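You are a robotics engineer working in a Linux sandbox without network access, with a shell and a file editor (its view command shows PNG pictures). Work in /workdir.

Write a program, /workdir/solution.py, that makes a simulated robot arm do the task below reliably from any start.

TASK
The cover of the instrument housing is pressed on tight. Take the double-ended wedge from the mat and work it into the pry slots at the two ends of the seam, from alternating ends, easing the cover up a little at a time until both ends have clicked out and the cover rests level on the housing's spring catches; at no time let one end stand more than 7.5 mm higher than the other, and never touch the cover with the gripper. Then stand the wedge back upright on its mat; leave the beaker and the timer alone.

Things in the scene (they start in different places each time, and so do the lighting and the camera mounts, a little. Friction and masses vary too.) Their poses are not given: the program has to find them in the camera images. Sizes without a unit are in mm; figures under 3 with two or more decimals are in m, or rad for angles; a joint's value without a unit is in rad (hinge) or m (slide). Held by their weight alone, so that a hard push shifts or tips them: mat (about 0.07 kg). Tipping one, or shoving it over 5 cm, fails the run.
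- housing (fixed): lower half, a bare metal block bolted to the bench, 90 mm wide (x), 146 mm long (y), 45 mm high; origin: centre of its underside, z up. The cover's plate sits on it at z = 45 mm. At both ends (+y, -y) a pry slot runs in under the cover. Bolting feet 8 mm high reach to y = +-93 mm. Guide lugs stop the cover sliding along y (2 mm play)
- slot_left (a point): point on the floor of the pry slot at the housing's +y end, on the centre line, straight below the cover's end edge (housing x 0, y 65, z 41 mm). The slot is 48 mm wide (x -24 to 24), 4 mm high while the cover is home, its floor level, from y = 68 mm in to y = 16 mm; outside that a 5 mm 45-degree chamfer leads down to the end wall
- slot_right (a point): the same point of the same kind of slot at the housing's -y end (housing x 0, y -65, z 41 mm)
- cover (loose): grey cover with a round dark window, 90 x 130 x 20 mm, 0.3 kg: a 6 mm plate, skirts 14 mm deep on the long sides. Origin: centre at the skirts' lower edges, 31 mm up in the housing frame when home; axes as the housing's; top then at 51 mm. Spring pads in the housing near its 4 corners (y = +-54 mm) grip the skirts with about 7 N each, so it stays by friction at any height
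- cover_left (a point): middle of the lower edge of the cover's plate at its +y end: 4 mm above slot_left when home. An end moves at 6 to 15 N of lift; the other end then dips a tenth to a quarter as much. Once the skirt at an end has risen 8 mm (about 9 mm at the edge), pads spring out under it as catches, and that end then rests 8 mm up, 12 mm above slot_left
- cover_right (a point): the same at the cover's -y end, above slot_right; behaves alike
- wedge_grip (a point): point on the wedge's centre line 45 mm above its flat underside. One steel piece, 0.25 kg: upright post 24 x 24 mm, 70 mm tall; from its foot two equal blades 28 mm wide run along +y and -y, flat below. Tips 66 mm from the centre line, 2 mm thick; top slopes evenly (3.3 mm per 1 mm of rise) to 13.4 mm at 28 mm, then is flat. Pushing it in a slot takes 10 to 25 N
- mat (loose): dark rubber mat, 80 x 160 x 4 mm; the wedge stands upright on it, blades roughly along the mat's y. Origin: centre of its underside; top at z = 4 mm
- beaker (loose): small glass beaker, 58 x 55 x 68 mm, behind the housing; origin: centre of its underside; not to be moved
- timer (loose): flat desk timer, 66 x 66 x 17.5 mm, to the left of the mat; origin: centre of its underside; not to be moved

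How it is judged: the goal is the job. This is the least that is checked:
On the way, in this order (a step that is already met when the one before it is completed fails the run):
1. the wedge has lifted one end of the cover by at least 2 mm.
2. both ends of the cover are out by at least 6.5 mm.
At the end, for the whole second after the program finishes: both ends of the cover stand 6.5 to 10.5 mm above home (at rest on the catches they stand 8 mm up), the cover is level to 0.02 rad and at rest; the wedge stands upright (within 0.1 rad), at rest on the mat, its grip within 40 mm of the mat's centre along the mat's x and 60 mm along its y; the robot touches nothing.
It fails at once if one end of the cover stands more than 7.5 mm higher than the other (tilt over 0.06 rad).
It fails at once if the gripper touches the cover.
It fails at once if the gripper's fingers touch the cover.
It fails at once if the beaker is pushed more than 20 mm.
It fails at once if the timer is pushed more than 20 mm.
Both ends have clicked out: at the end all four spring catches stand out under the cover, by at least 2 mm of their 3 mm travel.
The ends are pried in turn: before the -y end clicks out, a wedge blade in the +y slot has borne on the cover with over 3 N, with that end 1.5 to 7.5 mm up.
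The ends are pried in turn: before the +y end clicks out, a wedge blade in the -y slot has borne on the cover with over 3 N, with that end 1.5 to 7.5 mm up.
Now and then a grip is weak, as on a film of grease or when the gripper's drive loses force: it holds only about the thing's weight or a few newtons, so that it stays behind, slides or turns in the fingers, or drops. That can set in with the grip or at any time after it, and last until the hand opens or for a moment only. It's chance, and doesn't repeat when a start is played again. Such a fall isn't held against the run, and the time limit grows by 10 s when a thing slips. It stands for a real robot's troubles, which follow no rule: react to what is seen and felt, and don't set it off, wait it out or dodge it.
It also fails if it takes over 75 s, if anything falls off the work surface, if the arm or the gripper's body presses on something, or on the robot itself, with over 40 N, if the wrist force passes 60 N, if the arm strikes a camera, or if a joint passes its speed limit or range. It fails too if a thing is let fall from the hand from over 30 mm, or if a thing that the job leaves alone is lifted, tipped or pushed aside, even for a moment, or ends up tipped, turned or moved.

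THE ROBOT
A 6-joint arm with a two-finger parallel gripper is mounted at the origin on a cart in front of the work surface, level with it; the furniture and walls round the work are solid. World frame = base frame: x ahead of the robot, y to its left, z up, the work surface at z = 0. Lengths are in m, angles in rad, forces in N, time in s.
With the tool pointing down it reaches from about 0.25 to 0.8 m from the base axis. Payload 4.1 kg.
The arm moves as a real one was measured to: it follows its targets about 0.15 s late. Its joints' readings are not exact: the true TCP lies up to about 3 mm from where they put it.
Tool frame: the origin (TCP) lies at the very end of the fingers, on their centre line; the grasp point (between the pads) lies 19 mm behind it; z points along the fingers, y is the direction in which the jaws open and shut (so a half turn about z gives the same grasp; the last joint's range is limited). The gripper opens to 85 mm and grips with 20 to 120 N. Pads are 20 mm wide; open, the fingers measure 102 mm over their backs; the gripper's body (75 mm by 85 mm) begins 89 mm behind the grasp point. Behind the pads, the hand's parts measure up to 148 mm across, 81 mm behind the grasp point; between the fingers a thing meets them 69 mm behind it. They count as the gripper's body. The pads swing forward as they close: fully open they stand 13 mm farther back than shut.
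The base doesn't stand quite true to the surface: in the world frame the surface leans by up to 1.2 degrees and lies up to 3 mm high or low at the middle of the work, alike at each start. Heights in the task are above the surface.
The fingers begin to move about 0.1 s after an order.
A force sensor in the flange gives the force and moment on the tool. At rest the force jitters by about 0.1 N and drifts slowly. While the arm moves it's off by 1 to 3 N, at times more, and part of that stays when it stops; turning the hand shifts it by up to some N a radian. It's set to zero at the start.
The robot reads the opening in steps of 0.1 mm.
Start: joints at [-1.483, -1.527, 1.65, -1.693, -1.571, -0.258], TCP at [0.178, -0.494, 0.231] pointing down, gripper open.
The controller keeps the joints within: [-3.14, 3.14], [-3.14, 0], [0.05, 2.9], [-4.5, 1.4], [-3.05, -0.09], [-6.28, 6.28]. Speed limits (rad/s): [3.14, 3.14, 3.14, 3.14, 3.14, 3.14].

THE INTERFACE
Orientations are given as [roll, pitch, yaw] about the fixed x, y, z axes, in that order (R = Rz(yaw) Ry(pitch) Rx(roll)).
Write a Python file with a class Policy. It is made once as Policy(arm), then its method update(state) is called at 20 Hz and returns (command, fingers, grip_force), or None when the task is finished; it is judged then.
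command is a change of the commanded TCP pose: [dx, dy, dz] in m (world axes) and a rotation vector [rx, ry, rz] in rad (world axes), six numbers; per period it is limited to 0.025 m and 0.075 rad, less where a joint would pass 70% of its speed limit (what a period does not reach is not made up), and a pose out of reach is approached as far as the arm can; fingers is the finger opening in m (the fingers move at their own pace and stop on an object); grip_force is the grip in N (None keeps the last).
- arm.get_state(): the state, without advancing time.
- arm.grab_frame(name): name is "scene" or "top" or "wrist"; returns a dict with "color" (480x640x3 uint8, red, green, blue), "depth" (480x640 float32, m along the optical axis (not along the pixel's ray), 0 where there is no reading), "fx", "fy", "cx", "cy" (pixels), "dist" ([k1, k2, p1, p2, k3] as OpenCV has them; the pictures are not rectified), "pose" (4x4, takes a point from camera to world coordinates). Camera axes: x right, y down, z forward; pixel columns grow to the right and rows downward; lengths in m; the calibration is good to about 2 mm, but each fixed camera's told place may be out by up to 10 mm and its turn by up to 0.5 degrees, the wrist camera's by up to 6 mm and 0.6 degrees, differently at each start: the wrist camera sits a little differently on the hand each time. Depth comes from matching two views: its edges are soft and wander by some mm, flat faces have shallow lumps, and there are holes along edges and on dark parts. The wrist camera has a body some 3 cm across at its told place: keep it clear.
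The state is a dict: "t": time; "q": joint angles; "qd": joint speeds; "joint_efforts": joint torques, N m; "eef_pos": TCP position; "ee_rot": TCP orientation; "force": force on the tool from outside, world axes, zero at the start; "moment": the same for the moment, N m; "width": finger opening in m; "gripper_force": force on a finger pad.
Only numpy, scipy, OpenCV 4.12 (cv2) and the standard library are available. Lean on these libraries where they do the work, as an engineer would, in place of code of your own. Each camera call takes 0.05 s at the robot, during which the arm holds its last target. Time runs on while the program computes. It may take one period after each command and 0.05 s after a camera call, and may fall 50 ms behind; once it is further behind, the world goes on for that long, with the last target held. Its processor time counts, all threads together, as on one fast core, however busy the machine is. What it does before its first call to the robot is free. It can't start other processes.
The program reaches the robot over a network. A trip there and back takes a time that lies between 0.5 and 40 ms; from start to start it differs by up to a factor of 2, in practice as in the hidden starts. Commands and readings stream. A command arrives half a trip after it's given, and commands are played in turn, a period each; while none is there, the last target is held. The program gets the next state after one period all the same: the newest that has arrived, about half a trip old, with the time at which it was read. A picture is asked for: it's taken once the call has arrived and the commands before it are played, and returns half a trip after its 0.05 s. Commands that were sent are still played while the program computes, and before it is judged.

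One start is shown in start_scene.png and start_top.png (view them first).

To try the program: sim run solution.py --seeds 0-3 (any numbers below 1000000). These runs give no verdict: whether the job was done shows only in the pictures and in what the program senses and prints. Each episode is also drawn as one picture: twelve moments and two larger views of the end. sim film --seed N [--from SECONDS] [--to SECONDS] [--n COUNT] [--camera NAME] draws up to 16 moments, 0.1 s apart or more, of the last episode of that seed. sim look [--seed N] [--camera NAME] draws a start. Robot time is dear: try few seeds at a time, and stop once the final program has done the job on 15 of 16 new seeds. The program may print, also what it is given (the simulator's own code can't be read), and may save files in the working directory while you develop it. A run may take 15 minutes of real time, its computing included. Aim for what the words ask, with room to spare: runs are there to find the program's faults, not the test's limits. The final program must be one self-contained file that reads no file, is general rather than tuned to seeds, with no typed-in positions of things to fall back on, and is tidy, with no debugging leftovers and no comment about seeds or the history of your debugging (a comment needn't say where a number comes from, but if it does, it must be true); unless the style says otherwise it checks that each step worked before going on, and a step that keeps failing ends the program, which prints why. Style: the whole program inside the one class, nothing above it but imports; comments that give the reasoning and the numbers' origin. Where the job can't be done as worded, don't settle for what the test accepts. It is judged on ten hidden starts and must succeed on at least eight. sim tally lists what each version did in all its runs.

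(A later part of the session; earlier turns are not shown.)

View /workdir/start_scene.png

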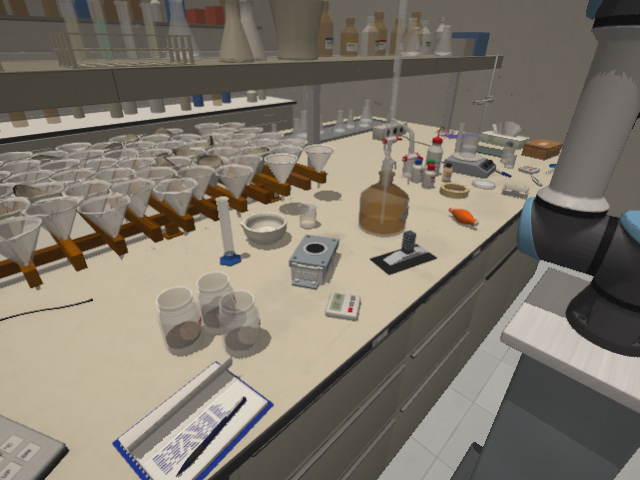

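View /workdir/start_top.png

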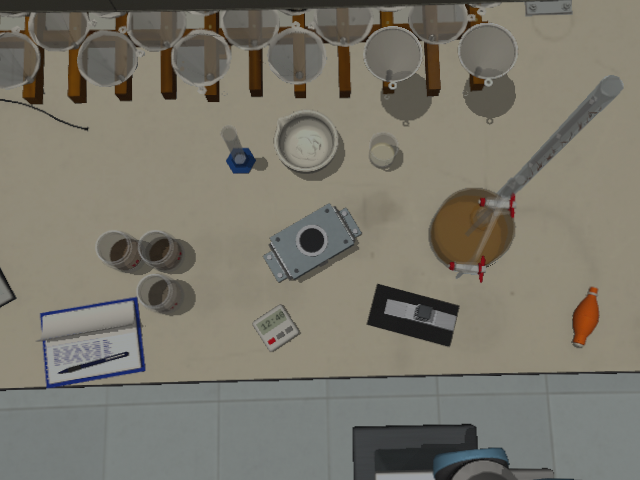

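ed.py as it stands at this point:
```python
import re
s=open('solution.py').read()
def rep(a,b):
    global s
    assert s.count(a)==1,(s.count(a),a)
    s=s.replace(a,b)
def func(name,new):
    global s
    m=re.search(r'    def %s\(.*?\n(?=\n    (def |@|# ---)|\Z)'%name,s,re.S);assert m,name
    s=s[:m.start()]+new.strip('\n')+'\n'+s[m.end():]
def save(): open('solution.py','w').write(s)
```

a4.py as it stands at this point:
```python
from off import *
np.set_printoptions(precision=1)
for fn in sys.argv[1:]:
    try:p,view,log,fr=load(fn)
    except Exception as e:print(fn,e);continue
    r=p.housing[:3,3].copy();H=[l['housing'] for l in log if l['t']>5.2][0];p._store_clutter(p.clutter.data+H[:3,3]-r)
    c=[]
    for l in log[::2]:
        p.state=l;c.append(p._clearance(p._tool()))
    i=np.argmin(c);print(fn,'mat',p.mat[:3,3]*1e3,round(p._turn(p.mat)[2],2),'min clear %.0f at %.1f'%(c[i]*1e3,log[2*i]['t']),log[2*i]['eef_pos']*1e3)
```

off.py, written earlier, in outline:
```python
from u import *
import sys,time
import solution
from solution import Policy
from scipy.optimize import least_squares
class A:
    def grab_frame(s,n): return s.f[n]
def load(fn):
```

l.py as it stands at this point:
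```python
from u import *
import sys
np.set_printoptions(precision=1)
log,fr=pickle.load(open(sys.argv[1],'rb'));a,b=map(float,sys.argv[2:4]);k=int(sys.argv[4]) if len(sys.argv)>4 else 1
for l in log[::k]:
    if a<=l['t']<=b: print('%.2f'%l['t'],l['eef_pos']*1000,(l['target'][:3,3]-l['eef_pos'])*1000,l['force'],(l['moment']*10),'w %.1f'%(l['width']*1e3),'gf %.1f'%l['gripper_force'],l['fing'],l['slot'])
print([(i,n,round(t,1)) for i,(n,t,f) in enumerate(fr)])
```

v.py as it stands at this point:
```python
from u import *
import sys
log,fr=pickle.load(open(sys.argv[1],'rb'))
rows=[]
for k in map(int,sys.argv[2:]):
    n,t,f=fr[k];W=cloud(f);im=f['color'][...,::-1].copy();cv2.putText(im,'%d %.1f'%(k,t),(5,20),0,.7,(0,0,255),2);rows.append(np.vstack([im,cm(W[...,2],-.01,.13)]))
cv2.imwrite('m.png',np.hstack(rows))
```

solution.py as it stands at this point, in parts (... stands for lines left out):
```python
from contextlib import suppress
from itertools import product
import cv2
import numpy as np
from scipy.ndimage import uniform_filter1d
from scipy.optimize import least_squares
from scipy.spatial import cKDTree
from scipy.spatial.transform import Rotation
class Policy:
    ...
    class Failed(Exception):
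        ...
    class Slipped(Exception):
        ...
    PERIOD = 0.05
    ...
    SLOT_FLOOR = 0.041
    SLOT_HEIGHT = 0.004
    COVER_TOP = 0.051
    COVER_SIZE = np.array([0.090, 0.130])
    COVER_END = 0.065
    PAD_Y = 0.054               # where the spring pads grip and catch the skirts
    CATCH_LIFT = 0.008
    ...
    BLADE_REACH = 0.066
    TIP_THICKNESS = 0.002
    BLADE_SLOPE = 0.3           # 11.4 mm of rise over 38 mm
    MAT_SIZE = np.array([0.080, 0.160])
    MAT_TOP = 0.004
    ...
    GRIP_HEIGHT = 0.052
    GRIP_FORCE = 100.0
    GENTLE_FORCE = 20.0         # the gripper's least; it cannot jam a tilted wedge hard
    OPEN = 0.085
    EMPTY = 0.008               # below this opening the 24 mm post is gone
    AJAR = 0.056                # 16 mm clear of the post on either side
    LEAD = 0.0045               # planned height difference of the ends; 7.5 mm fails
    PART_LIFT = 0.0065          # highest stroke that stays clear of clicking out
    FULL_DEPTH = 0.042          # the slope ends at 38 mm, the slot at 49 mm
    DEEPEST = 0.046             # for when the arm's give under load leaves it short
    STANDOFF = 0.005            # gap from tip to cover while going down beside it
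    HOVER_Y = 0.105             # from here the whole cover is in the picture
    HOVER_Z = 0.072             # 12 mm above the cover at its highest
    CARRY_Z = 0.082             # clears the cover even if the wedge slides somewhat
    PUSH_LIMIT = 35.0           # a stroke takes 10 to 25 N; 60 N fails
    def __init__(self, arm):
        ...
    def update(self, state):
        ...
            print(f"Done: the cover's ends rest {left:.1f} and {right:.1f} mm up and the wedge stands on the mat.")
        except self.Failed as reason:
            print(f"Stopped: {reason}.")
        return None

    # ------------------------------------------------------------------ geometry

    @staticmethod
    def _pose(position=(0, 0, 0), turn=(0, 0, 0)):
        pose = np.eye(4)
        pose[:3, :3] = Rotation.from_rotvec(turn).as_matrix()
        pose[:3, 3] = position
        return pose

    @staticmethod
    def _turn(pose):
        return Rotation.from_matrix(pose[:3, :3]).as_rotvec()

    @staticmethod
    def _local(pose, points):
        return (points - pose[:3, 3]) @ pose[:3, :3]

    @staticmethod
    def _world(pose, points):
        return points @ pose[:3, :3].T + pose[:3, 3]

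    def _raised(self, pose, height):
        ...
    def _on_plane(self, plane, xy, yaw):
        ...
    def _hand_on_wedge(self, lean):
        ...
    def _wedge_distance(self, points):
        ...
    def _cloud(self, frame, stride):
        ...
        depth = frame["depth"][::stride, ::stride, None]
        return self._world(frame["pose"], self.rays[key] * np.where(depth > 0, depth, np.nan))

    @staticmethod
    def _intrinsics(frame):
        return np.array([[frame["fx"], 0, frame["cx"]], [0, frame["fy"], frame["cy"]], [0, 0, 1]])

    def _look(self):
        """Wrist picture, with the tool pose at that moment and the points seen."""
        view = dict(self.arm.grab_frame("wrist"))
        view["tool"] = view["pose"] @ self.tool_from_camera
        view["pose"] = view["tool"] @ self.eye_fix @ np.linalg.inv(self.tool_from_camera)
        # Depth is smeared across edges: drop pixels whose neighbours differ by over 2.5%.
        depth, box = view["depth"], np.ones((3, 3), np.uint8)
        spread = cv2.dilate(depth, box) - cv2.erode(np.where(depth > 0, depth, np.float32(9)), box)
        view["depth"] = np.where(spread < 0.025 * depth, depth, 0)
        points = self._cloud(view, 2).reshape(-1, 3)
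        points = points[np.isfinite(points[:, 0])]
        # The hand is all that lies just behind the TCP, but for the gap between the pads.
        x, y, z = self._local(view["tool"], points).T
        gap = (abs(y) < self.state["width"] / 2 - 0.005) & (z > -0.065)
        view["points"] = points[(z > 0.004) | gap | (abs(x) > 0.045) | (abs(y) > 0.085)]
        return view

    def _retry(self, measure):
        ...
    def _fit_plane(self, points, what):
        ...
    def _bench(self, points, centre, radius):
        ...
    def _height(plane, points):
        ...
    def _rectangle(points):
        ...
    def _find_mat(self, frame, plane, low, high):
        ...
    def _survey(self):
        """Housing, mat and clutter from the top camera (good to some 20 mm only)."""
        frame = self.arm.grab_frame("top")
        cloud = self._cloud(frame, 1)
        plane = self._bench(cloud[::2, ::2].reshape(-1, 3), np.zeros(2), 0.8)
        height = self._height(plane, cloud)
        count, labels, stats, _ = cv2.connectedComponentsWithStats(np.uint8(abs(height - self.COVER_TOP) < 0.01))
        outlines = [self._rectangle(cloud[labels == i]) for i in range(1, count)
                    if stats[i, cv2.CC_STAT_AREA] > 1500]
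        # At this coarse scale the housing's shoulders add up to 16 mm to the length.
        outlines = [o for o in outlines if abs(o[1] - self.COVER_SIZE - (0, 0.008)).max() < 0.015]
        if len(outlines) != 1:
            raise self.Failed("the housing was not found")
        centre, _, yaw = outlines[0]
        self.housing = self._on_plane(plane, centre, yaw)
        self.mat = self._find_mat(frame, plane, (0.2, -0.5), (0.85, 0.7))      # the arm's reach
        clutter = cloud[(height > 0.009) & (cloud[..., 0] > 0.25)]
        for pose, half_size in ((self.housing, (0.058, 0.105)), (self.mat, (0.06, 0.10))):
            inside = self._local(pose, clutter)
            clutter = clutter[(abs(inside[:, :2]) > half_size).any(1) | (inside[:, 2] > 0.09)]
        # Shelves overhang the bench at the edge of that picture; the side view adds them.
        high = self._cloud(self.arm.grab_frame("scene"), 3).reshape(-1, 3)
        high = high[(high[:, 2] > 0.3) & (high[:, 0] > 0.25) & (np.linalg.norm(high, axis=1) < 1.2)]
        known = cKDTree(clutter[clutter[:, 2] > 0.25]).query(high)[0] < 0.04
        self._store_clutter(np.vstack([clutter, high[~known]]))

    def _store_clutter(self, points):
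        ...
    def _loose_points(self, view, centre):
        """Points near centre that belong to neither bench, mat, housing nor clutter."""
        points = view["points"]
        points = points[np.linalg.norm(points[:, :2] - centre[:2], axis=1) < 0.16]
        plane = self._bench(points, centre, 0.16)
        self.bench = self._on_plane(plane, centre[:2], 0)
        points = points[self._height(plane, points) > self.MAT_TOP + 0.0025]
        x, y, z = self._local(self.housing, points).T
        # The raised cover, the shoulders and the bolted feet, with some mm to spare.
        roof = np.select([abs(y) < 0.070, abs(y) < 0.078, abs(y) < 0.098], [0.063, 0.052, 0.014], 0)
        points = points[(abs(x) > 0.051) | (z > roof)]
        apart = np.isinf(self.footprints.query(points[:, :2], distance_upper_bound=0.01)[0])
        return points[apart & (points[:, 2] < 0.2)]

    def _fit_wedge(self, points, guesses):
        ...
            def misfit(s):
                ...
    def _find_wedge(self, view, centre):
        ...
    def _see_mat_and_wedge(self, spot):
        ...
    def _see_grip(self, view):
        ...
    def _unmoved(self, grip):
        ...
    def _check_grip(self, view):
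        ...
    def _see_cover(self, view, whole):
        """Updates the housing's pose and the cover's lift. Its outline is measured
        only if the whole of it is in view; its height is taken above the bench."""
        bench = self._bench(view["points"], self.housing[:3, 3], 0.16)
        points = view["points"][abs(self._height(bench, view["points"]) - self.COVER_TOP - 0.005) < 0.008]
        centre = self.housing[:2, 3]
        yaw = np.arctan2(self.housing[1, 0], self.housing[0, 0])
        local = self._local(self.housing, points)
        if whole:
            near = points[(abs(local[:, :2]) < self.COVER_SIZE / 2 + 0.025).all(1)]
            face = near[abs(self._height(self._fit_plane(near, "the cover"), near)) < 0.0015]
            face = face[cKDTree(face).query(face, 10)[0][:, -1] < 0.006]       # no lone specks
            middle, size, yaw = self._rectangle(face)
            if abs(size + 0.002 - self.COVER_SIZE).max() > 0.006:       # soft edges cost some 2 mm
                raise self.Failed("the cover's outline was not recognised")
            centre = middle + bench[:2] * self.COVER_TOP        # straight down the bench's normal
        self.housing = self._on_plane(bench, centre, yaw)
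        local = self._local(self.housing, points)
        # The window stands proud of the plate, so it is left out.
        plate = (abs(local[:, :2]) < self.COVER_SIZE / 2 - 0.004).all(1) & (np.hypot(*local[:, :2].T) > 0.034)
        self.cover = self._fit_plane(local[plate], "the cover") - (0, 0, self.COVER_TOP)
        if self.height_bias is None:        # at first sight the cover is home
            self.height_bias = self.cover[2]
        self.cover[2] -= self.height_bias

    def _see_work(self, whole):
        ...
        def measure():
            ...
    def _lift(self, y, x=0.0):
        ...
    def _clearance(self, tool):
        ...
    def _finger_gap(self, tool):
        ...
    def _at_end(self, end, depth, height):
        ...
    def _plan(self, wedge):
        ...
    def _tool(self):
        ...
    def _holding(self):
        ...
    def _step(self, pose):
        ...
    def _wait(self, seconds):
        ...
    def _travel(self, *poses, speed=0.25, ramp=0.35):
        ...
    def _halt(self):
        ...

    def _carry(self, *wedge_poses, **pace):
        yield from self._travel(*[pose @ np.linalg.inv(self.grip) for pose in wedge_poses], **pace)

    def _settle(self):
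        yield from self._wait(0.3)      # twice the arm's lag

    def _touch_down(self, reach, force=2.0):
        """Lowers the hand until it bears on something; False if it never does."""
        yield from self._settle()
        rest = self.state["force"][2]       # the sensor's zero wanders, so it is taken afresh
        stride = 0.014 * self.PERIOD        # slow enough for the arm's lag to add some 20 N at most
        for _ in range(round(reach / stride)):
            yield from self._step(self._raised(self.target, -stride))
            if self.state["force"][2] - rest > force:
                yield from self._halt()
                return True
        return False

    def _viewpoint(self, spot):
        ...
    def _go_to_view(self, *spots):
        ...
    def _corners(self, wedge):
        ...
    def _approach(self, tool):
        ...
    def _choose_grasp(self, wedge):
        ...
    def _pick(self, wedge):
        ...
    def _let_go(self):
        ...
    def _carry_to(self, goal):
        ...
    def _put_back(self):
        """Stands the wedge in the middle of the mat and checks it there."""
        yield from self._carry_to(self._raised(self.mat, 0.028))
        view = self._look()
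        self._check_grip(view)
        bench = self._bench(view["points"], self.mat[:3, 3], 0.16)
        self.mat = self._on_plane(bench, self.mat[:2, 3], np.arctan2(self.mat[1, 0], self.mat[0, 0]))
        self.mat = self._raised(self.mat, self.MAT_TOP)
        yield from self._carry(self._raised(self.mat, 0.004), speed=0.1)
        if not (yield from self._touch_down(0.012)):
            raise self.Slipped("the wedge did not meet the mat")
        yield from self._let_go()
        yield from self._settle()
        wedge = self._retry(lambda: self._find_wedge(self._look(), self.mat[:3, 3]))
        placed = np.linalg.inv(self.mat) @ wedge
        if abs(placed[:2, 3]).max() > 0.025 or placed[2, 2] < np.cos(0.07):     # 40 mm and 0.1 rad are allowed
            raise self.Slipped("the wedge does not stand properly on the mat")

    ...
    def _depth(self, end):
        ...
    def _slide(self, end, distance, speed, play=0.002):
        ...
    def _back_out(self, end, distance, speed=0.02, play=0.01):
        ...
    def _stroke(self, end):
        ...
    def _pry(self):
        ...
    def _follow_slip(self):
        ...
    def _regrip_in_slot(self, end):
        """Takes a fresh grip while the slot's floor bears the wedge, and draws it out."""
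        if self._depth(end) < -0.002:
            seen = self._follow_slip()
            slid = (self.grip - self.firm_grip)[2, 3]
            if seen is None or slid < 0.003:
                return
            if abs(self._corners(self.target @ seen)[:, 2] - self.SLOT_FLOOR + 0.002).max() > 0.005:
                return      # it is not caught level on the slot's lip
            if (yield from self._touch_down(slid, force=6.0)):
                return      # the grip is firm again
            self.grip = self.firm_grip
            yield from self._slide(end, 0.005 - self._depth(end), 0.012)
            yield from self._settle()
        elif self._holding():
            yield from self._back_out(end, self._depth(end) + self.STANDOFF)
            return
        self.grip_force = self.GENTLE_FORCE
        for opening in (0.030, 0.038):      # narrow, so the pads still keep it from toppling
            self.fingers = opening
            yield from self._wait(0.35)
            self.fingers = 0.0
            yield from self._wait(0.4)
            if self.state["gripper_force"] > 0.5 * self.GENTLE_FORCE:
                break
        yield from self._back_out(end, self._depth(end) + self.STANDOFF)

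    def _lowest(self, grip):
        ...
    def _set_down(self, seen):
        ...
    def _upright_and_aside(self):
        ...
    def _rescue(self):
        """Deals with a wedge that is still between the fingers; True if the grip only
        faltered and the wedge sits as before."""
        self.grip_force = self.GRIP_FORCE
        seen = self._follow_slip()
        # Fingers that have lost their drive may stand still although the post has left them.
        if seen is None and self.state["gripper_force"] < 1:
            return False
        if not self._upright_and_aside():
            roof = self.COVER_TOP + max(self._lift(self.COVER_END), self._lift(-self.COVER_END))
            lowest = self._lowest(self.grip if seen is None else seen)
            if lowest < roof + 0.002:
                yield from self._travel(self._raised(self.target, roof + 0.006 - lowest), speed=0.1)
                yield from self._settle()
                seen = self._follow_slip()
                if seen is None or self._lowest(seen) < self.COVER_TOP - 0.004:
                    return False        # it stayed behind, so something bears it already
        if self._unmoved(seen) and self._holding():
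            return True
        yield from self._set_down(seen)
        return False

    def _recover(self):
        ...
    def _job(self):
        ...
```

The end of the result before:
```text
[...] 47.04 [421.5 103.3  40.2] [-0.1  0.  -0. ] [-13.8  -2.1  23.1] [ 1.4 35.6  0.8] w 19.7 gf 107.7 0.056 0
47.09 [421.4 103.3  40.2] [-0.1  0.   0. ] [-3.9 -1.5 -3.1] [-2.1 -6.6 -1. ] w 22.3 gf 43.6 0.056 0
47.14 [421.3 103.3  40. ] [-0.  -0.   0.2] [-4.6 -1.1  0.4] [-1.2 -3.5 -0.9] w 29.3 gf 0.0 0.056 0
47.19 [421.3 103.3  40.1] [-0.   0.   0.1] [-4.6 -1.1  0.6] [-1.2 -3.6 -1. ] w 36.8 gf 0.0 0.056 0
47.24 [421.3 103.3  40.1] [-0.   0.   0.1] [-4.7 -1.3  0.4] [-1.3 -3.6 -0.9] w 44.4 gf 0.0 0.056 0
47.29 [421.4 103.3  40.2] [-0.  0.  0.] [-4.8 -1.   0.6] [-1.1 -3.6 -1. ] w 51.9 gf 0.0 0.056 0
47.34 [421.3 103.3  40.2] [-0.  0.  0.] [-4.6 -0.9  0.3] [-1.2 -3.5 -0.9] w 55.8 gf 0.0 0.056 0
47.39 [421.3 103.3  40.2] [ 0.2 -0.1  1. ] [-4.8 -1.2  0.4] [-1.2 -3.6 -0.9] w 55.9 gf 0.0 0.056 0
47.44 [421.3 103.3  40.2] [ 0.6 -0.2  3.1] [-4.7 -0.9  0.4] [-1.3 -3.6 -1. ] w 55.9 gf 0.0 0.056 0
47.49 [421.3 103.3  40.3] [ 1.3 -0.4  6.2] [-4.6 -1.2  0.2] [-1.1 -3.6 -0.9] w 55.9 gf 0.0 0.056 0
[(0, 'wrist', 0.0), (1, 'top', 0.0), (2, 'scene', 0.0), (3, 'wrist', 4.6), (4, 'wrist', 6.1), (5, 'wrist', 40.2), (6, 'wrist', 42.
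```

```bash
cd /workdir; python3 - <<'E'
from ed import *
rep("def _touch_down(self, reach, force=2.0):","def _touch_down(self, reach, force=2.0, speed=0.005):")
rep('''"""Lowers the hand until it bears on something; False if it never does."""''','''"""Lowers the hand until it bears on something; False if it never does. Landing
        flat gives some 3 N per mm/s before the arm can stop, hence the creeping pace."""''')
rep("        stride = 0.014 * self.PERIOD        # slow enough for the arm's lag to add some 20 N at most\n","        stride = speed * self.PERIOD\n")
rep("self._touch_down(slid, force=6.0)):","self._touch_down(slid, force=6.0, speed=0.012)):      # on its tip it is springy")
rep("self._raised(self.mat, 0.004), speed=0.1)","self._raised(self.mat, 0.0025), speed=0.1)")
rep("self._touch_down(0.012)","self._touch_down(0.008)")
rep('''        view = dict(self.arm.grab_frame("wrist"))
''','''        view = self._sharp(self.arm.grab_frame("wrist"))
''')
rep('''        # Depth is smeared across edges: drop pixels whose neighbours differ by over 2.5%.
        depth, box = view["depth"], np.ones((3, 3), np.uint8)
        spread = cv2.dilate(depth, box) - cv2.erode(np.where(depth > 0, depth, np.float32(9)), box)
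        view["depth"] = np.where(spread < 0.025 * depth, depth, 0)
''','')
rep('''    def _look(self):''','''    @staticmethod
    def _sharp(frame):
        """Depth is smeared across edges: drops pixels whose neighbours differ by over 2.5%."""
        depth, box = frame["depth"], np.ones((3, 3), np.uint8)
        spread = cv2.dilate(depth, box) - cv2.erode(np.where(depth > 0, depth, np.float32(9)), box)
        return dict(frame, depth=np.where(spread < 0.025 * depth, depth, 0))

    def _look(self):''')
rep('self._cloud(self.arm.grab_frame("scene"), 3)','self._cloud(self._sharp(self.arm.grab_frame("scene")), 3)')
save()
E
python3 a4.py d/r20773096.pkl d/r20607613.pkl d/r20773101.pkl; python3 - <<'E'
from off import *
for fn in ('d/r20773096.pkl','d/r20607613.pkl','d/r20773101.pkl'):
    p,view,log,fr=load(fn);D=p.clutter.data
    print(len(D),D[(D[:,0]<.45)&(D[:,2]>.15)].shape,D[(D[:,0]<.45)&(D[:,2]>.15)][:6],((D[:,0]>.82)&(D[:,0]<.88)&(D[:,2]>.36)).sum())
E
```

```text
d/r20773096.pkl mat [440.  106.    6.3] -0.26 min clear 12 at 20.7 [652.5 132.6  80. ]
d/r20607613.pkl mat [454.  125.9  12.7] 0.1 min clear 22 at 24.5 [620.8 141.1  77.3]
d/r20773101.pkl mat [436.  141.9   2. ] -0.1 min clear 26 at 41.1 [633.7 118.5  73. ]
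67148 (0, 3) [] 6098
71990 (0, 3) [] 14516
65388 (0, 3) [] 7262
```

```bash
cd /workdir; cat > f2.txt <<'E'
_Q=Policy
class Policy(_Q):
    staged=False
    def _pry(s):
        if not s.staged:
            s.staged=True
            W=s.housing@s._pose((-.17,-.02,.04))
            yield from s._carry(W)
            yield from s._carry(s.housing@s._pose((-.17,-.02,.016),(0,.75,0)))
            yield from s._settle()
            s.watch_grip=False;s.fingers=.05
            yield from s._wait(.8)
            yield from s._carry(W);s.fingers=0
            yield from s._wait(.6);s.watch_grip=True
            yield from s._wait(.2)
        yield from super()._pry()
STOP=42
E
cat solution.py wrap.py f2.txt > dev2.py; sim run dev2.py --seeds 10
```

```text
seed 10: ran (44.58 s, 1.12 s of it while the program computed)
  peaks (forces smoothed over 0.04 s; joint_speed as a share of its limit): {'wrist_N': 21.16, 'joint_speed': 0.61}
  printed:
      4.7 cover 1 +0.05 --0.05 roll -0.37 H [591.45 241.99  -0.05] [ 0.07 -0.19 18.62] bias 0.18
      6.2 wedge (array([442.95, 138.13,   1.74]), array([ 0.31, -0.05,  9.64])) mat [436.   141.92   2.  ] -0.1
      6.2 lean -4.0 {1: 0, -1: 0} clear [66.15 71.49 27.42 27.13]
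      6.2 grasp lean -4.0 clear 66 fing 108 wedge in H [-173.88  -51.03    2.43]
      9.2    grip [ 0.85 -4.79 -0.76] [-0.18 -0.06  0.01]
    13.8 s: the grip has given way; recovering.
     15.6 wedge (array([456.9 , 170.79,  17.19]), array([-14.78,  94.52,  13.97])) mat [442.42 132.61   1.84] -0.1
     15.6 grasp lean -72.0 clear 40 fing 15 wedge in H [-150.19  -24.52   17.79]
     19.9    grip [-47.09   0.54  13.  ] [ 0.79 67.6  -0.15]
    19.9 s: the wedge is not in the working grip; recovering.
     20.3    grip [-47.4    0.28  12.78] [ 1.23 67.52 -0.45]
     21.4    grip [-47.25  -2.19  12.86] [-0.12 67.55  0.31]
     21.4 set down w 17.0 gf 105
    24.0 s: the wedge has run into something; recovering.
     24.3    grip [-51.38  -1.23  20.56] [ 0.24 75.45 -0.77]
    24.8 s: the wedge has run into something; recovering.
     25.1    grip [-50.89  -1.01  18.92] [ 0.11 73.83 -0.4 ]
     25.9    grip [-52.66  -1.22  18.23] [ 0.32 73.61 -0.5 ]
     25.9 set down w 17.0 gf 106
     27.7    grip [-53.     6.38  18.34] [-2.39 73.64  1.34]
     29.1 set down done
     32.1 wedge (array([596.49, 216.75,  50.65]), array([ -0.08,  -0.59, -71.33])) mat [442.42 132.61   1.84] -0.1
     32.1 grasp lean -4.0 clear inf fing 16 wedge in H [ -2.94 -25.39  46.78]
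     36.1 grip None
    36.1 s: the wedge did not come with the hand; recovering.
     36.5 grip None
     36.5 set down w 20.3 gf 104
     39.1 grip None
    d/r20989622.pkl
seed 10 drawn, picture: /workdir/pics/film_23_10.png
1 run
```

```bash
cd /workdir; python3 l.py d/r20989622.pkl 22.8 24.4 2 | cut -c1-130; sim film --seed 10 --from 21.5 --to 33 --n 12; python3 v.py d/r20989622.pkl 5 6 7
```

View /workdir/m.png

```text
22.80 [622.8 226.3  63.8] [20.5  7.   0.1] [ 1.6  1.  -3. ] [  3.  -10.4  -0.3] w 17.0 gf 105.1 0.0 0
22.90 [633.1 229.8  63.7] [14.5  5.   0.2] [ 1.7  1.3 -2.9] [  3.2 -10.8  -0.3] w 17.0 gf 105.1 0.0 0
23.00 [641.  232.5  63.6] [7.8 2.7 0.2] [ 2.2  1.3 -3. ] [  3.1 -10.7  -0.4] w 17.0 gf 105.1 0.0 0
23.10 [645.9 234.1  63.6] [2.1 0.7 1.2] [ 1.8  0.9 -2.9] [  3.2 -10.9  -0.4] w 17.0 gf 105.1 0.0 0
23.20 [647.9 234.7  63.5] [-1.7 -0.5  3.7] [ 2.1  1.1 -3.6] [  3.1 -11.2  -0.4] w 17.0 gf 105.2 0.0 0
23.30 [648.  234.8  64.2] [-4.4 -1.4  6.3] [ 2.5  1.1 -3.2] [  2.9 -10.6  -0.4] w 17.0 gf 105.2 0.0 0
23.40 [647.  234.4  66.2] [-5.9 -1.8  7.5] [ 2.3  1.4 -3.4] [ 2.5 -9.1 -0.6] w 17.0 gf 105.2 0.0 0
23.50 [645.  233.7  69.3] [-6.5 -2.   7.7] [ 2.3  2.3 -2.6] [ 1.7 -6.7 -0.6] w 17.0 gf 105.2 0.0 0
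23.60 [642.5 232.9  72.7] [-6.7 -2.   7.6] [ 3.6  1.7 -0.6] [ 1.1 -5.3 -0.5] w 17.0 gf 105.5 0.0 0
23.70 [640.5 232.2  76.7] [-7.2 -2.2  7. ] [6.8 4.7 6.1] [ 3.9 -8.8 -0.9] w 17.0 gf 106.2 0.0 0
23.80 [638.5 231.5  80.7] [-7.8 -2.3  6.2] [ 7.1  5.1 11.3] [  5.6 -10.9  -1. ] w 17.0 gf 106.6 0.0 0
23.90 [636.2 230.7  84.6] [-8.1 -2.4  5.6] [ 7.4  4.8 16.1] [ 6.4 -9.9 -1. ] w 17.0 gf 107.0 0.0 0
24.00 [633.7 229.9  88.2] [ 1.3  0.4 -1.8] [ 4.5  4.2 19.1] [ 6.1 -5.3 -0.8] w 17.0 gf 107.3 0.0 0
24.10 [633.3 230.   89.7] [ 1.7  0.3 -3.3] [ 0.6  4.  21.4] [10.6  3.8 -1.2] w 17.0 gf 107.6 0.0 0
24.20 [634.9 230.6  88.9] [ 0.1 -0.3 -2.5] [-0.6  4.1 19. ] [10.1  7.  -1.1] w 17.0 gf 107.7 0.0 0
24.30 [635.7 230.8  88.6] [-0.7 -0.5 -1.5] [ 0.4  4.  18.3] [10.4  5.7 -1.2] w 17.0 gf 107.6 0.0 0
[(0, 'wrist', 0.0), (1, 'top', 0.0), (2, 'scene', 0.0), (3, 'wrist', 4.7), (4, 'wrist', 6.2), (5, 'wrist', 27.7), (6, 'wrist', 32.
picture: /workdir/pics/part_2_10.png
```

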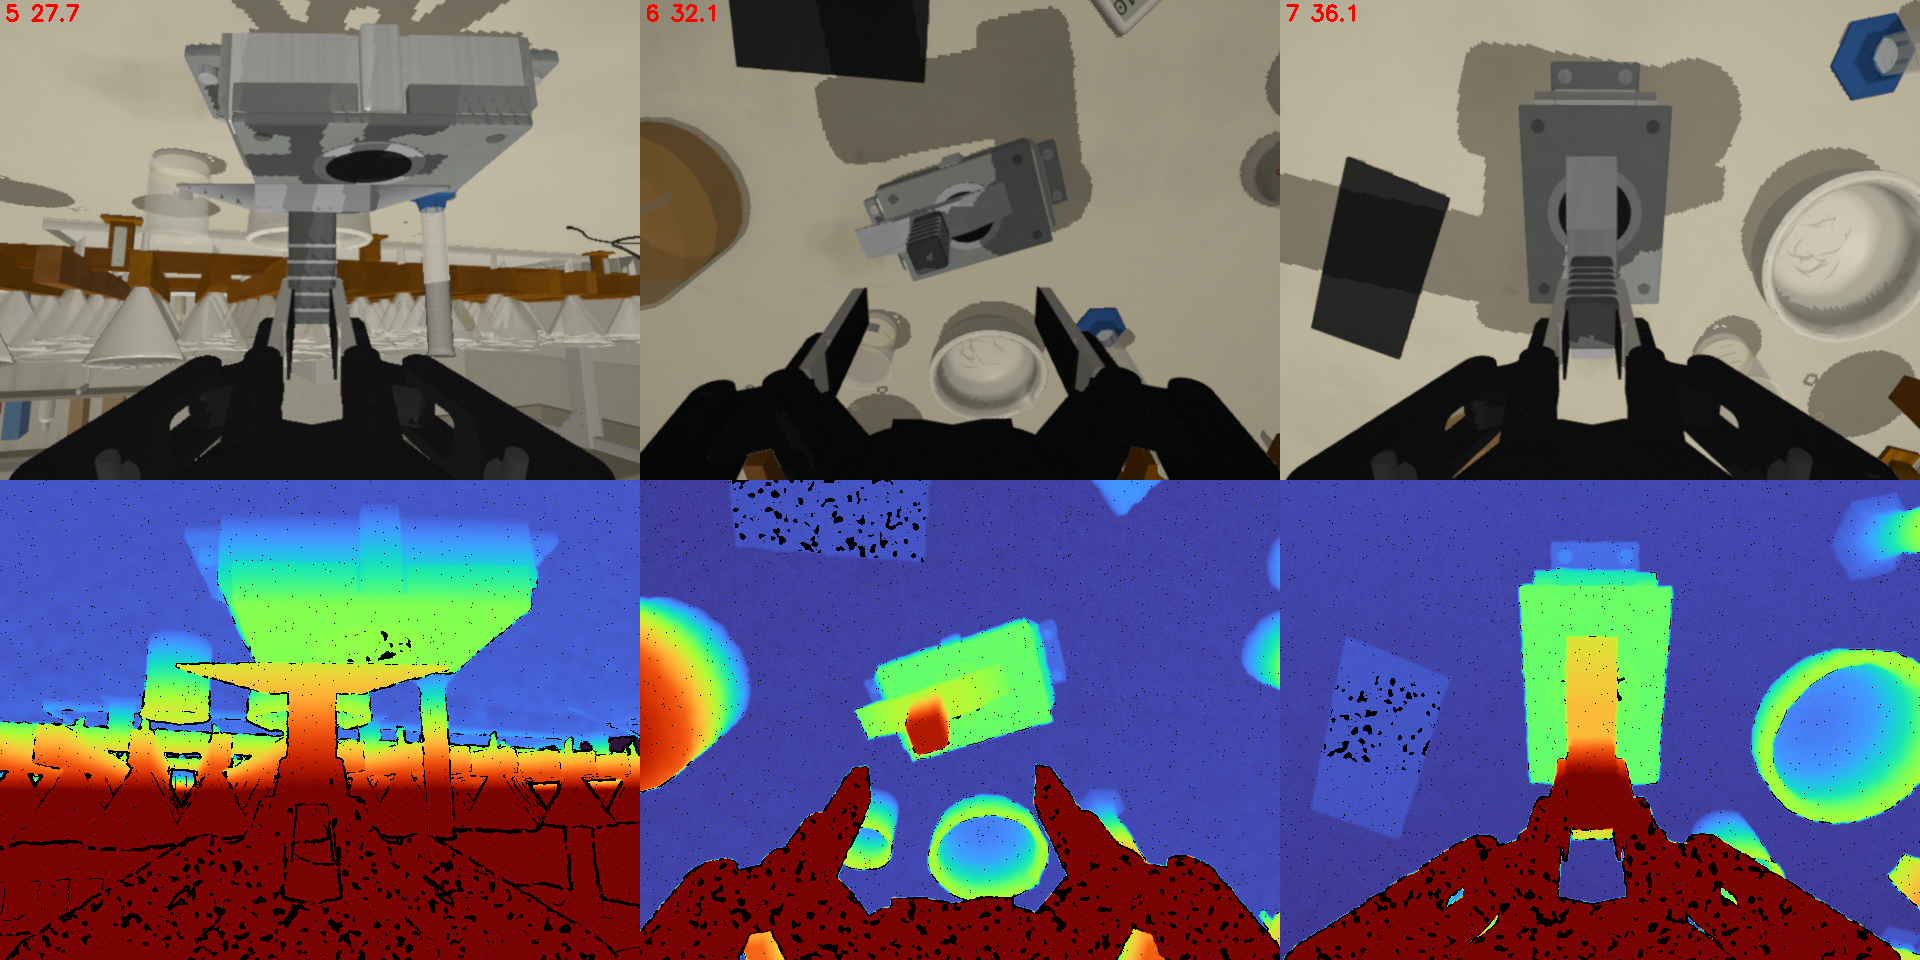

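```bash
cd /workdir; python3 - <<'E'
from ed import *
rep("""        x, y, z = self._local(self.housing, points).T
        # The raised cover, the shoulders and the bolted feet, with some mm to spare.
        roof = np.select([abs(y) < 0.070, abs(y) < 0.078, abs(y) < 0.098], [0.063, 0.052, 0.014], 0)
""","""        local = self._local(self.housing, points)
        x, y, z = local.T
        # The cover, the shoulders and the bolted feet, with some mm to spare. The cover is
        # taken as this picture shows it, so that blades lying on it are kept.
        cover = 0.064
        with suppress(self.Failed):
            plate = (abs(local[:, :2]) < self.COVER_SIZE / 2).all(1) & (abs(z - 0.055) < 0.009)
            cover = z - self._height(self._fit_plane(local[plate], "the cover"), local) + 0.004
        roof = np.select([abs(y) < 0.070, abs(y) < 0.078, abs(y) < 0.098], [cover, 0.052, 0.014], 0)
""")
rep("""            if lowest < roof + 0.002:
                yield from self._travel(self._raised(self.target, roof + 0.006 - lowest), speed=0.1)
""","""            roof += 0.025 * (1 - (self.target @ self.grip)[2, 2])       # room to swing it upright
            if lowest < roof + 0.002:
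                yield from self._travel(self._raised(self.target, roof + 0.006 - lowest), speed=0.1)
""")
save()
E
cat solution.py wrap.py f2.txt > dev2.py; sim run dev2.py --seeds 10
```

```text
seed 10: ran (44.63 s, 0.72 s of it while the program computed)
  peaks (forces smoothed over 0.04 s; joint_speed as a share of its limit): {'wrist_N': 15.18, 'joint_speed': 0.63}
  printed:
      4.4 cover 1 +0.03 --0.03 roll -0.17 H [591.86 242.01  -0.03] [ 0.09 -0.2  18.43] bias 0.17
      5.9 wedge (array([443.07, 137.86,   1.75]), array([0.48, 0.  , 9.85])) mat [436.   141.92   2.  ] -0.1
      5.9 lean -4.0 {1: 0, -1: 0} clear [65.58 72.76 27.67 27.63]
      5.9 grasp lean -4.0 clear 66 fing 108 wedge in H [-174.07  -51.78    2.48]
      8.9    grip [ 0.89 -5.17 -0.79] [-0.21 -0.12 -0.03]
    13.5 s: the grip has given way; recovering.
     15.3 wedge (array([457.52, 171.39,  17.14]), array([-16.97,  94.13,  15.88])) mat [440.82 132.63   1.84] -0.1
     15.3 grasp lean -72.0 clear 47 fing 14 wedge in H [-149.71  -24.52   17.75]
     19.7    grip [-47.16   0.54  13.07] [ 0.72 67.71 -0.11]
    19.7 s: the wedge is not in the working grip; recovering.
     20.1    grip [-47.02   0.46  13.07] [ 0.81 67.49  0.  ]
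     21.4    grip [-47.38  -1.08  12.97] [-0.11 67.59  0.49]
     21.4 set down w 17.0 gf 105
     25.2    grip [-47.76  -3.94  13.1 ] [ 1.18 67.83 -0.22]
     27.1 set down done
     30.0 wedge (array([596.31, 217.25,  50.45]), array([ 0.52, -0.01, 19.62])) mat [440.82 132.63   1.84] -0.1
     30.0 grasp lean -4.0 clear 54 fing 15 wedge in H [ -3.31 -24.79  46.64]
     34.7    grip [ 0.27  0.14 -0.75] [-0.09 -0.39  0.11]
     36.2 cover 1 +-0.06 -0.05 roll 0.02 H [592.11 250.29   0.12] [ 0.42 -0.33 18.16] bias 0.17
     39.7   in   1 +2.20 --0.05 roll -0.01 H [592.11 250.29   0.39] [ 0.37 -0.35 18.16] depth 18.8
     40.3   in   1 +3.66 --0.03 roll -0.05 H [592.11 250.29   0.35] [ 0.4  -0.36 18.15] depth 23.5
    d/r21152132.pkl
seed 10 drawn, picture: /workdir/pics/film_24_10.png
1 run
```

```bash
cd /workdir; md5sum solution.py; sim run solution.py --seeds 1000-1003; sim run solution.py --seeds 1004-1007
```

```text
e8f94bdc8dd7692226bc256fbdce9903  solution.py
seed 1000: ran (49.29 s, 0.68 s of it while the program computed)
  peaks (forces smoothed over 0.04 s; joint_speed as a share of its limit): {'wrist_N': 15.84, 'joint_speed': 0.57}
  printed:
    Done: the cover's ends rest 8.1 and 7.9 mm up and the wedge stands on the mat.
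seed 1001: ran (48.33 s, 0.68 s of it while the program computed)
  peaks (forces smoothed over 0.04 s; joint_speed as a share of its limit): {'wrist_N': 17.92, 'joint_speed': 0.59}
  printed:
    Done: the cover's ends rest 8.0 and 8.0 mm up and the wedge stands on the mat.
seed 1002: ran (48.91 s, 0.71 s of it while the program computed)
  peaks (forces smoothed over 0.04 s; joint_speed as a share of its limit): {'wrist_N': 13.62, 'joint_speed': 0.58}
  printed:
    Done: the cover's ends rest 8.0 and 8.0 mm up and the wedge stands on the mat.
seed 1003: ran (54.59 s, 0.72 s of it while the program computed)
  peaks (forces smoothed over 0.04 s; joint_speed as a share of its limit): {'wrist_N': 18.38, 'joint_speed': 0.57}
  printed:
    9.0 s: the wedge is not in the working grip; recovering.
    Done: the cover's ends rest 8.0 and 8.0 mm up and the wedge stands on the mat.
seed 1000 drawn, picture: /workdir/pics/film_28_1000.png
seed 1001 drawn, picture: /workdir/pics/film_28_1001.png
seed 1002 drawn, picture: /workdir/pics/film_28_1002.png
seed 1003 drawn, picture: /workdir/pics/film_28_1003.png
4 run
seed 1004: ran (48.34 s, 0.76 s of it while the program computed)
  peaks (forces smoothed over 0.04 s; joint_speed as a share of its limit): {'wrist_N': 21.13, 'joint_speed': 0.59}
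  printed:
    Done: the cover's ends rest 8.1 and 8.0 mm up and the wedge stands on the mat.
seed 1005: ran (49.08 s, 0.85 s of it while the program computed)
  peaks (forces smoothed over 0.04 s; joint_speed as a share of its limit): {'wrist_N': 18.48, 'joint_speed': 0.59}
  printed:
    Done: the cover's ends rest 8.0 and 8.0 mm up and the wedge stands on the mat.
seed 1006: ran (48.63 s, 0.72 s of it while the program computed)
  peaks (forces smoothed over 0.04 s; joint_speed as a share of its limit): {'wrist_N': 13.27, 'joint_speed': 0.58}
  printed:
    Done: the cover's ends rest 7.9 and 7.9 mm up and the wedge stands on the mat.
seed 1007: ran (48.96 s, 0.73 s of it while the program computed)
  peaks (forces smoothed over 0.04 s; joint_speed as a share of its limit): {'wrist_N': 19.41, 'joint_speed': 0.58}
  printed:
    Done: the cover's ends rest 8.0 and 7.9 mm up and the wedge stands on the mat.
seed 1004 drawn, picture: /workdir/pics/film_32_1004.png
seed 1005 drawn, picture: /workdir/pics/film_32_1005.png
seed 1006 drawn, picture: /workdir/pics/film_32_1006.png
seed 1007 drawn, picture: /workdir/pics/film_32_1007.png
4 run
```

```bash
cd /workdir; sim run solution.py --seeds 1008-1011; sim run solution.py --seeds 1012-1015; sim film --seed 1000 --from 36 --to 42 --n 6 --camera wrist
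```

```text
seed 1008: ran (60.63 s, 1.15 s of it while the program computed)
  peaks (forces smoothed over 0.04 s; joint_speed as a share of its limit): {'wrist_N': 14.12, 'joint_speed': 0.57}
  printed:
    12.7 s: the grip has given way; recovering.
    Done: the cover's ends rest 8.0 and 7.9 mm up and the wedge stands on the mat.
seed 1009: ran (49.43 s, 1.16 s of it while the program computed)
  peaks (forces smoothed over 0.04 s; joint_speed as a share of its limit): {'wrist_N': 15.64, 'joint_speed': 0.59}
  printed:
    Done: the cover's ends rest 8.0 and 8.0 mm up and the wedge stands on the mat.
seed 1010: ran (48.98 s, 1.15 s of it while the program computed)
  peaks (forces smoothed over 0.04 s; joint_speed as a share of its limit): {'wrist_N': 16.1, 'joint_speed': 0.59}
  printed:
    Done: the cover's ends rest 8.0 and 7.9 mm up and the wedge stands on the mat.
seed 1011: ran (48.22 s, 0.71 s of it while the program computed)
  peaks (forces smoothed over 0.04 s; joint_speed as a share of its limit): {'wrist_N': 13.91, 'joint_speed': 0.56}
  printed:
    Done: the cover's ends rest 8.0 and 8.0 mm up and the wedge stands on the mat.
seed 1008 drawn, picture: /workdir/pics/film_36_1008.png
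seed 1009 drawn, picture: /workdir/pics/film_36_1009.png
seed 1010 drawn, picture: /workdir/pics/film_36_1010.png
seed 1011 drawn, picture: /workdir/pics/film_36_1011.png
4 run
seed 1012: ran (49.14 s, 0.7 s of it while the program computed)
  peaks (forces smoothed over 0.04 s; joint_speed as a share of its limit): {'wrist_N': 15.68, 'joint_speed': 0.56}
  printed:
    Done: the cover's ends rest 8.0 and 8.0 mm up and the wedge stands on the mat.
seed 1013: ran (48.97 s, 0.68 s of it while the program computed)
  peaks (forces smoothed over 0.04 s; joint_speed as a share of its limit): {'wrist_N': 22.51, 'joint_speed': 0.58}
  printed:
    Done: the cover's ends rest 8.0 and 8.0 mm up and the wedge stands on the mat.
seed 1014: ran (49.44 s, 0.78 s of it while the program computed)
  peaks (forces smoothed over 0.04 s; joint_speed as a share of its limit): {'wrist_N': 13.61, 'joint_speed': 0.58}
  printed:
    Done: the cover's ends rest 8.1 and 8.0 mm up and the wedge stands on the mat.
seed 1015: ran (48.63 s, 0.66 s of it while the program computed)
  peaks (forces smoothed over 0.04 s; joint_speed as a share of its limit): {'wrist_N': 17.77, 'joint_speed': 0.59}
  printed:
    Done: the cover's ends rest 8.1 and 8.0 mm up and the wedge stands on the mat.
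seed 1012 drawn, picture: /workdir/pics/film_40_1012.png
seed 1013 drawn, picture: /workdir/pics/film_40_1013.png
seed 1014 drawn, picture: /workdir/pics/film_40_1014.png
seed 1015 drawn, picture: /workdir/pics/film_40_1015.png
4 run
picture: /workdir/pics/part_3_1000.png
```

```bash
cd /workdir; python3 -c "
import cv2,glob,numpy as np
im=[]
for s in range(1000,1016):
    a=cv2.imread(glob.glob(f'pics/film_*_{s}.png')[0]);h=a.shape[0]
    w=a[h-450:,:600][60:340,120:480];t=a[h-450:,600:][100:380,170:500]
    c=np.hstack([w,t]);c=cv2.resize(c,None,fx=.7,fy=.7);cv2.putText(c,str(s),(3,15),0,.5,(0,0,255));im.append(c)
cv2.imwrite('m.png',np.vstack([np.hstack(im[i:i+4]) for i in range(0,16,4)]))"; sim film --seed 1008 --from 12 --to 25 --n 12 --camera wrist; sim tally; md5sum solution.py
```

View /workdir/m.png

View /workdir/pics/part_4_1008.png

```text
picture: /workdir/pics/part_4_1008.png
versions 1-8: 11 runs
version 9, dev2.py: 1 runs, on seeds 6; peak wrist force 4 N, highest fall 48 mm, largest shift of a thing to be left alone 0 mm
version 10, dev2.py: 1 runs, on seeds 6; peak wrist force 29 N, highest fall 38 mm, largest shift of a thing to be left alone 0 mm
version 11, dev1.py: 1 runs, on seeds 6; peak wrist force 31 N, highest fall 2 mm, largest shift of a thing to be left alone 0 mm
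version 12, dev2.py: 1 runs, on seeds 7; peak wrist force 60 N, highest fall 41 mm, largest shift of a thing to be left alone 0 mm
version 13, dev3.py: 1 runs, on seeds 8; peak wrist force 36 N, highest fall 51 mm, largest shift of a thing to be left alone 1 mm
version 14, dev2.py: 1 runs, on seeds 7; peak wrist force 15 N, highest fall 58 mm, largest shift of a thing to be left alone 0 mm
version 15, dev3.py: 1 runs, on seeds 1; peak wrist force 6 N, highest fall 63 mm, largest shift of a thing to be left alone 0 mm
version 16, dev3.py: 1 runs, on seeds 1; peak wrist force 19 N, highest fall 47 mm, largest shift of a thing to be left alone 0 mm
version 17, dev.py: 3 runs, on seeds 9-10,21; peak wrist force 44 N, highest fall 0 mm, largest shift of a thing to be left alone 0 mm
version 18, dev2.py: 1 runs, on seeds 10; peak wrist force 21 N, highest fall 2 mm, largest shift of a thing to be left alone 0 mm
version 19, dev2.py: 1 runs, on seeds 10; peak wrist force 15 N, highest fall 2 mm, largest shift of a thing to be left alone 0 mm
version 20, solution.py as it stands: 16 runs, on seeds 1000-1015; peak wrist force 22 N, highest fall 0 mm, largest shift of a thing to be left alone 0 mm
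e8f94bdc8dd7692226bc256fbdce9903  solution.py
```

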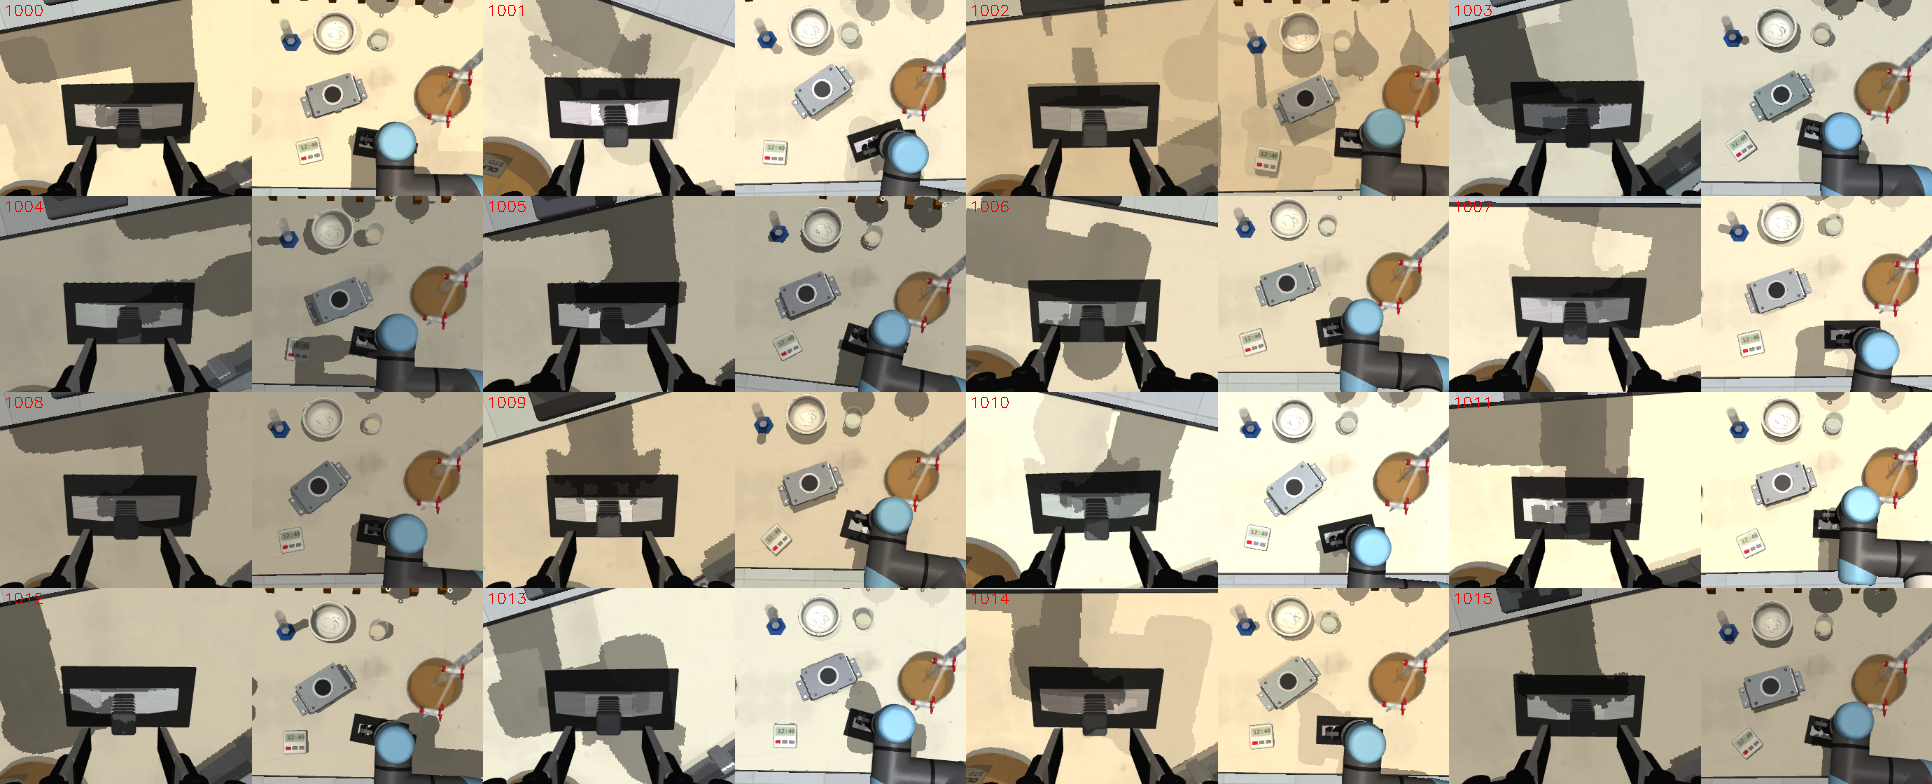

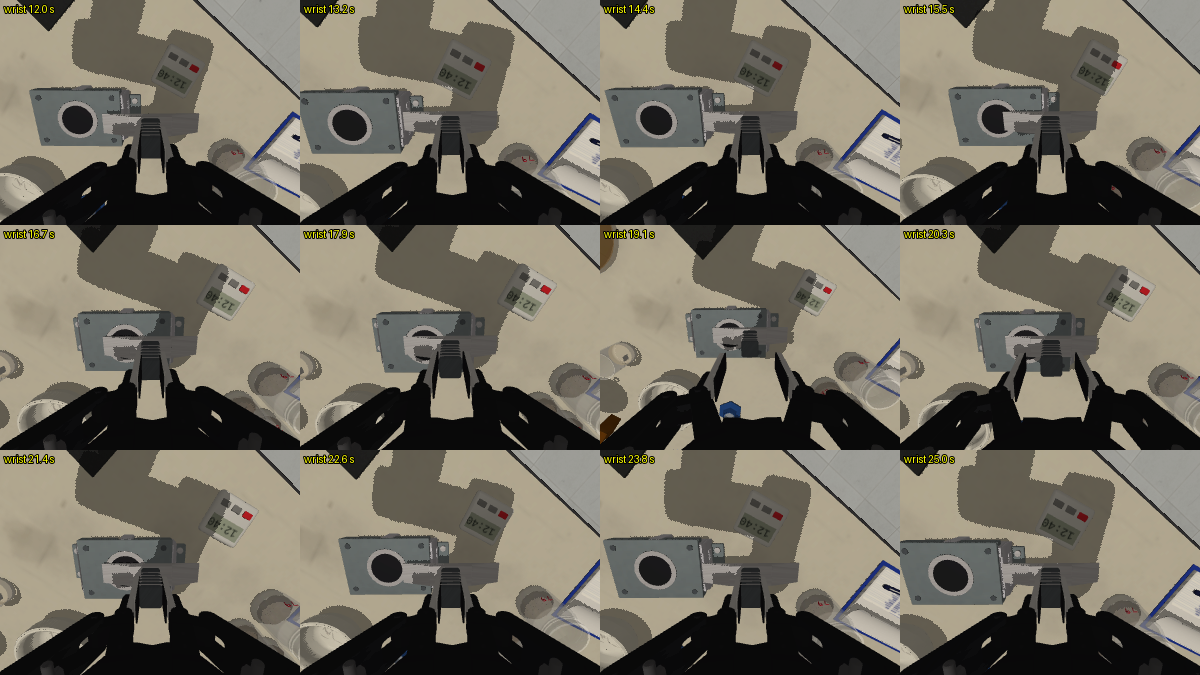

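```bash
cd /workdir; rm -rf d __pycache__ a[0-9].py e[0-9].py ed.py f[0-9].txt dev*.py p[01].py k.py l.py u.py v.py off.py wrap.py m.png m2.png; ls; grep -niE "seed|debug|pickle|open\(" solution.py; md5sum solution.py
```

```text
pics
solution.py
start_scene.png
start_top.png
e8f94bdc8dd7692226bc256fbdce9903  solution.py
```

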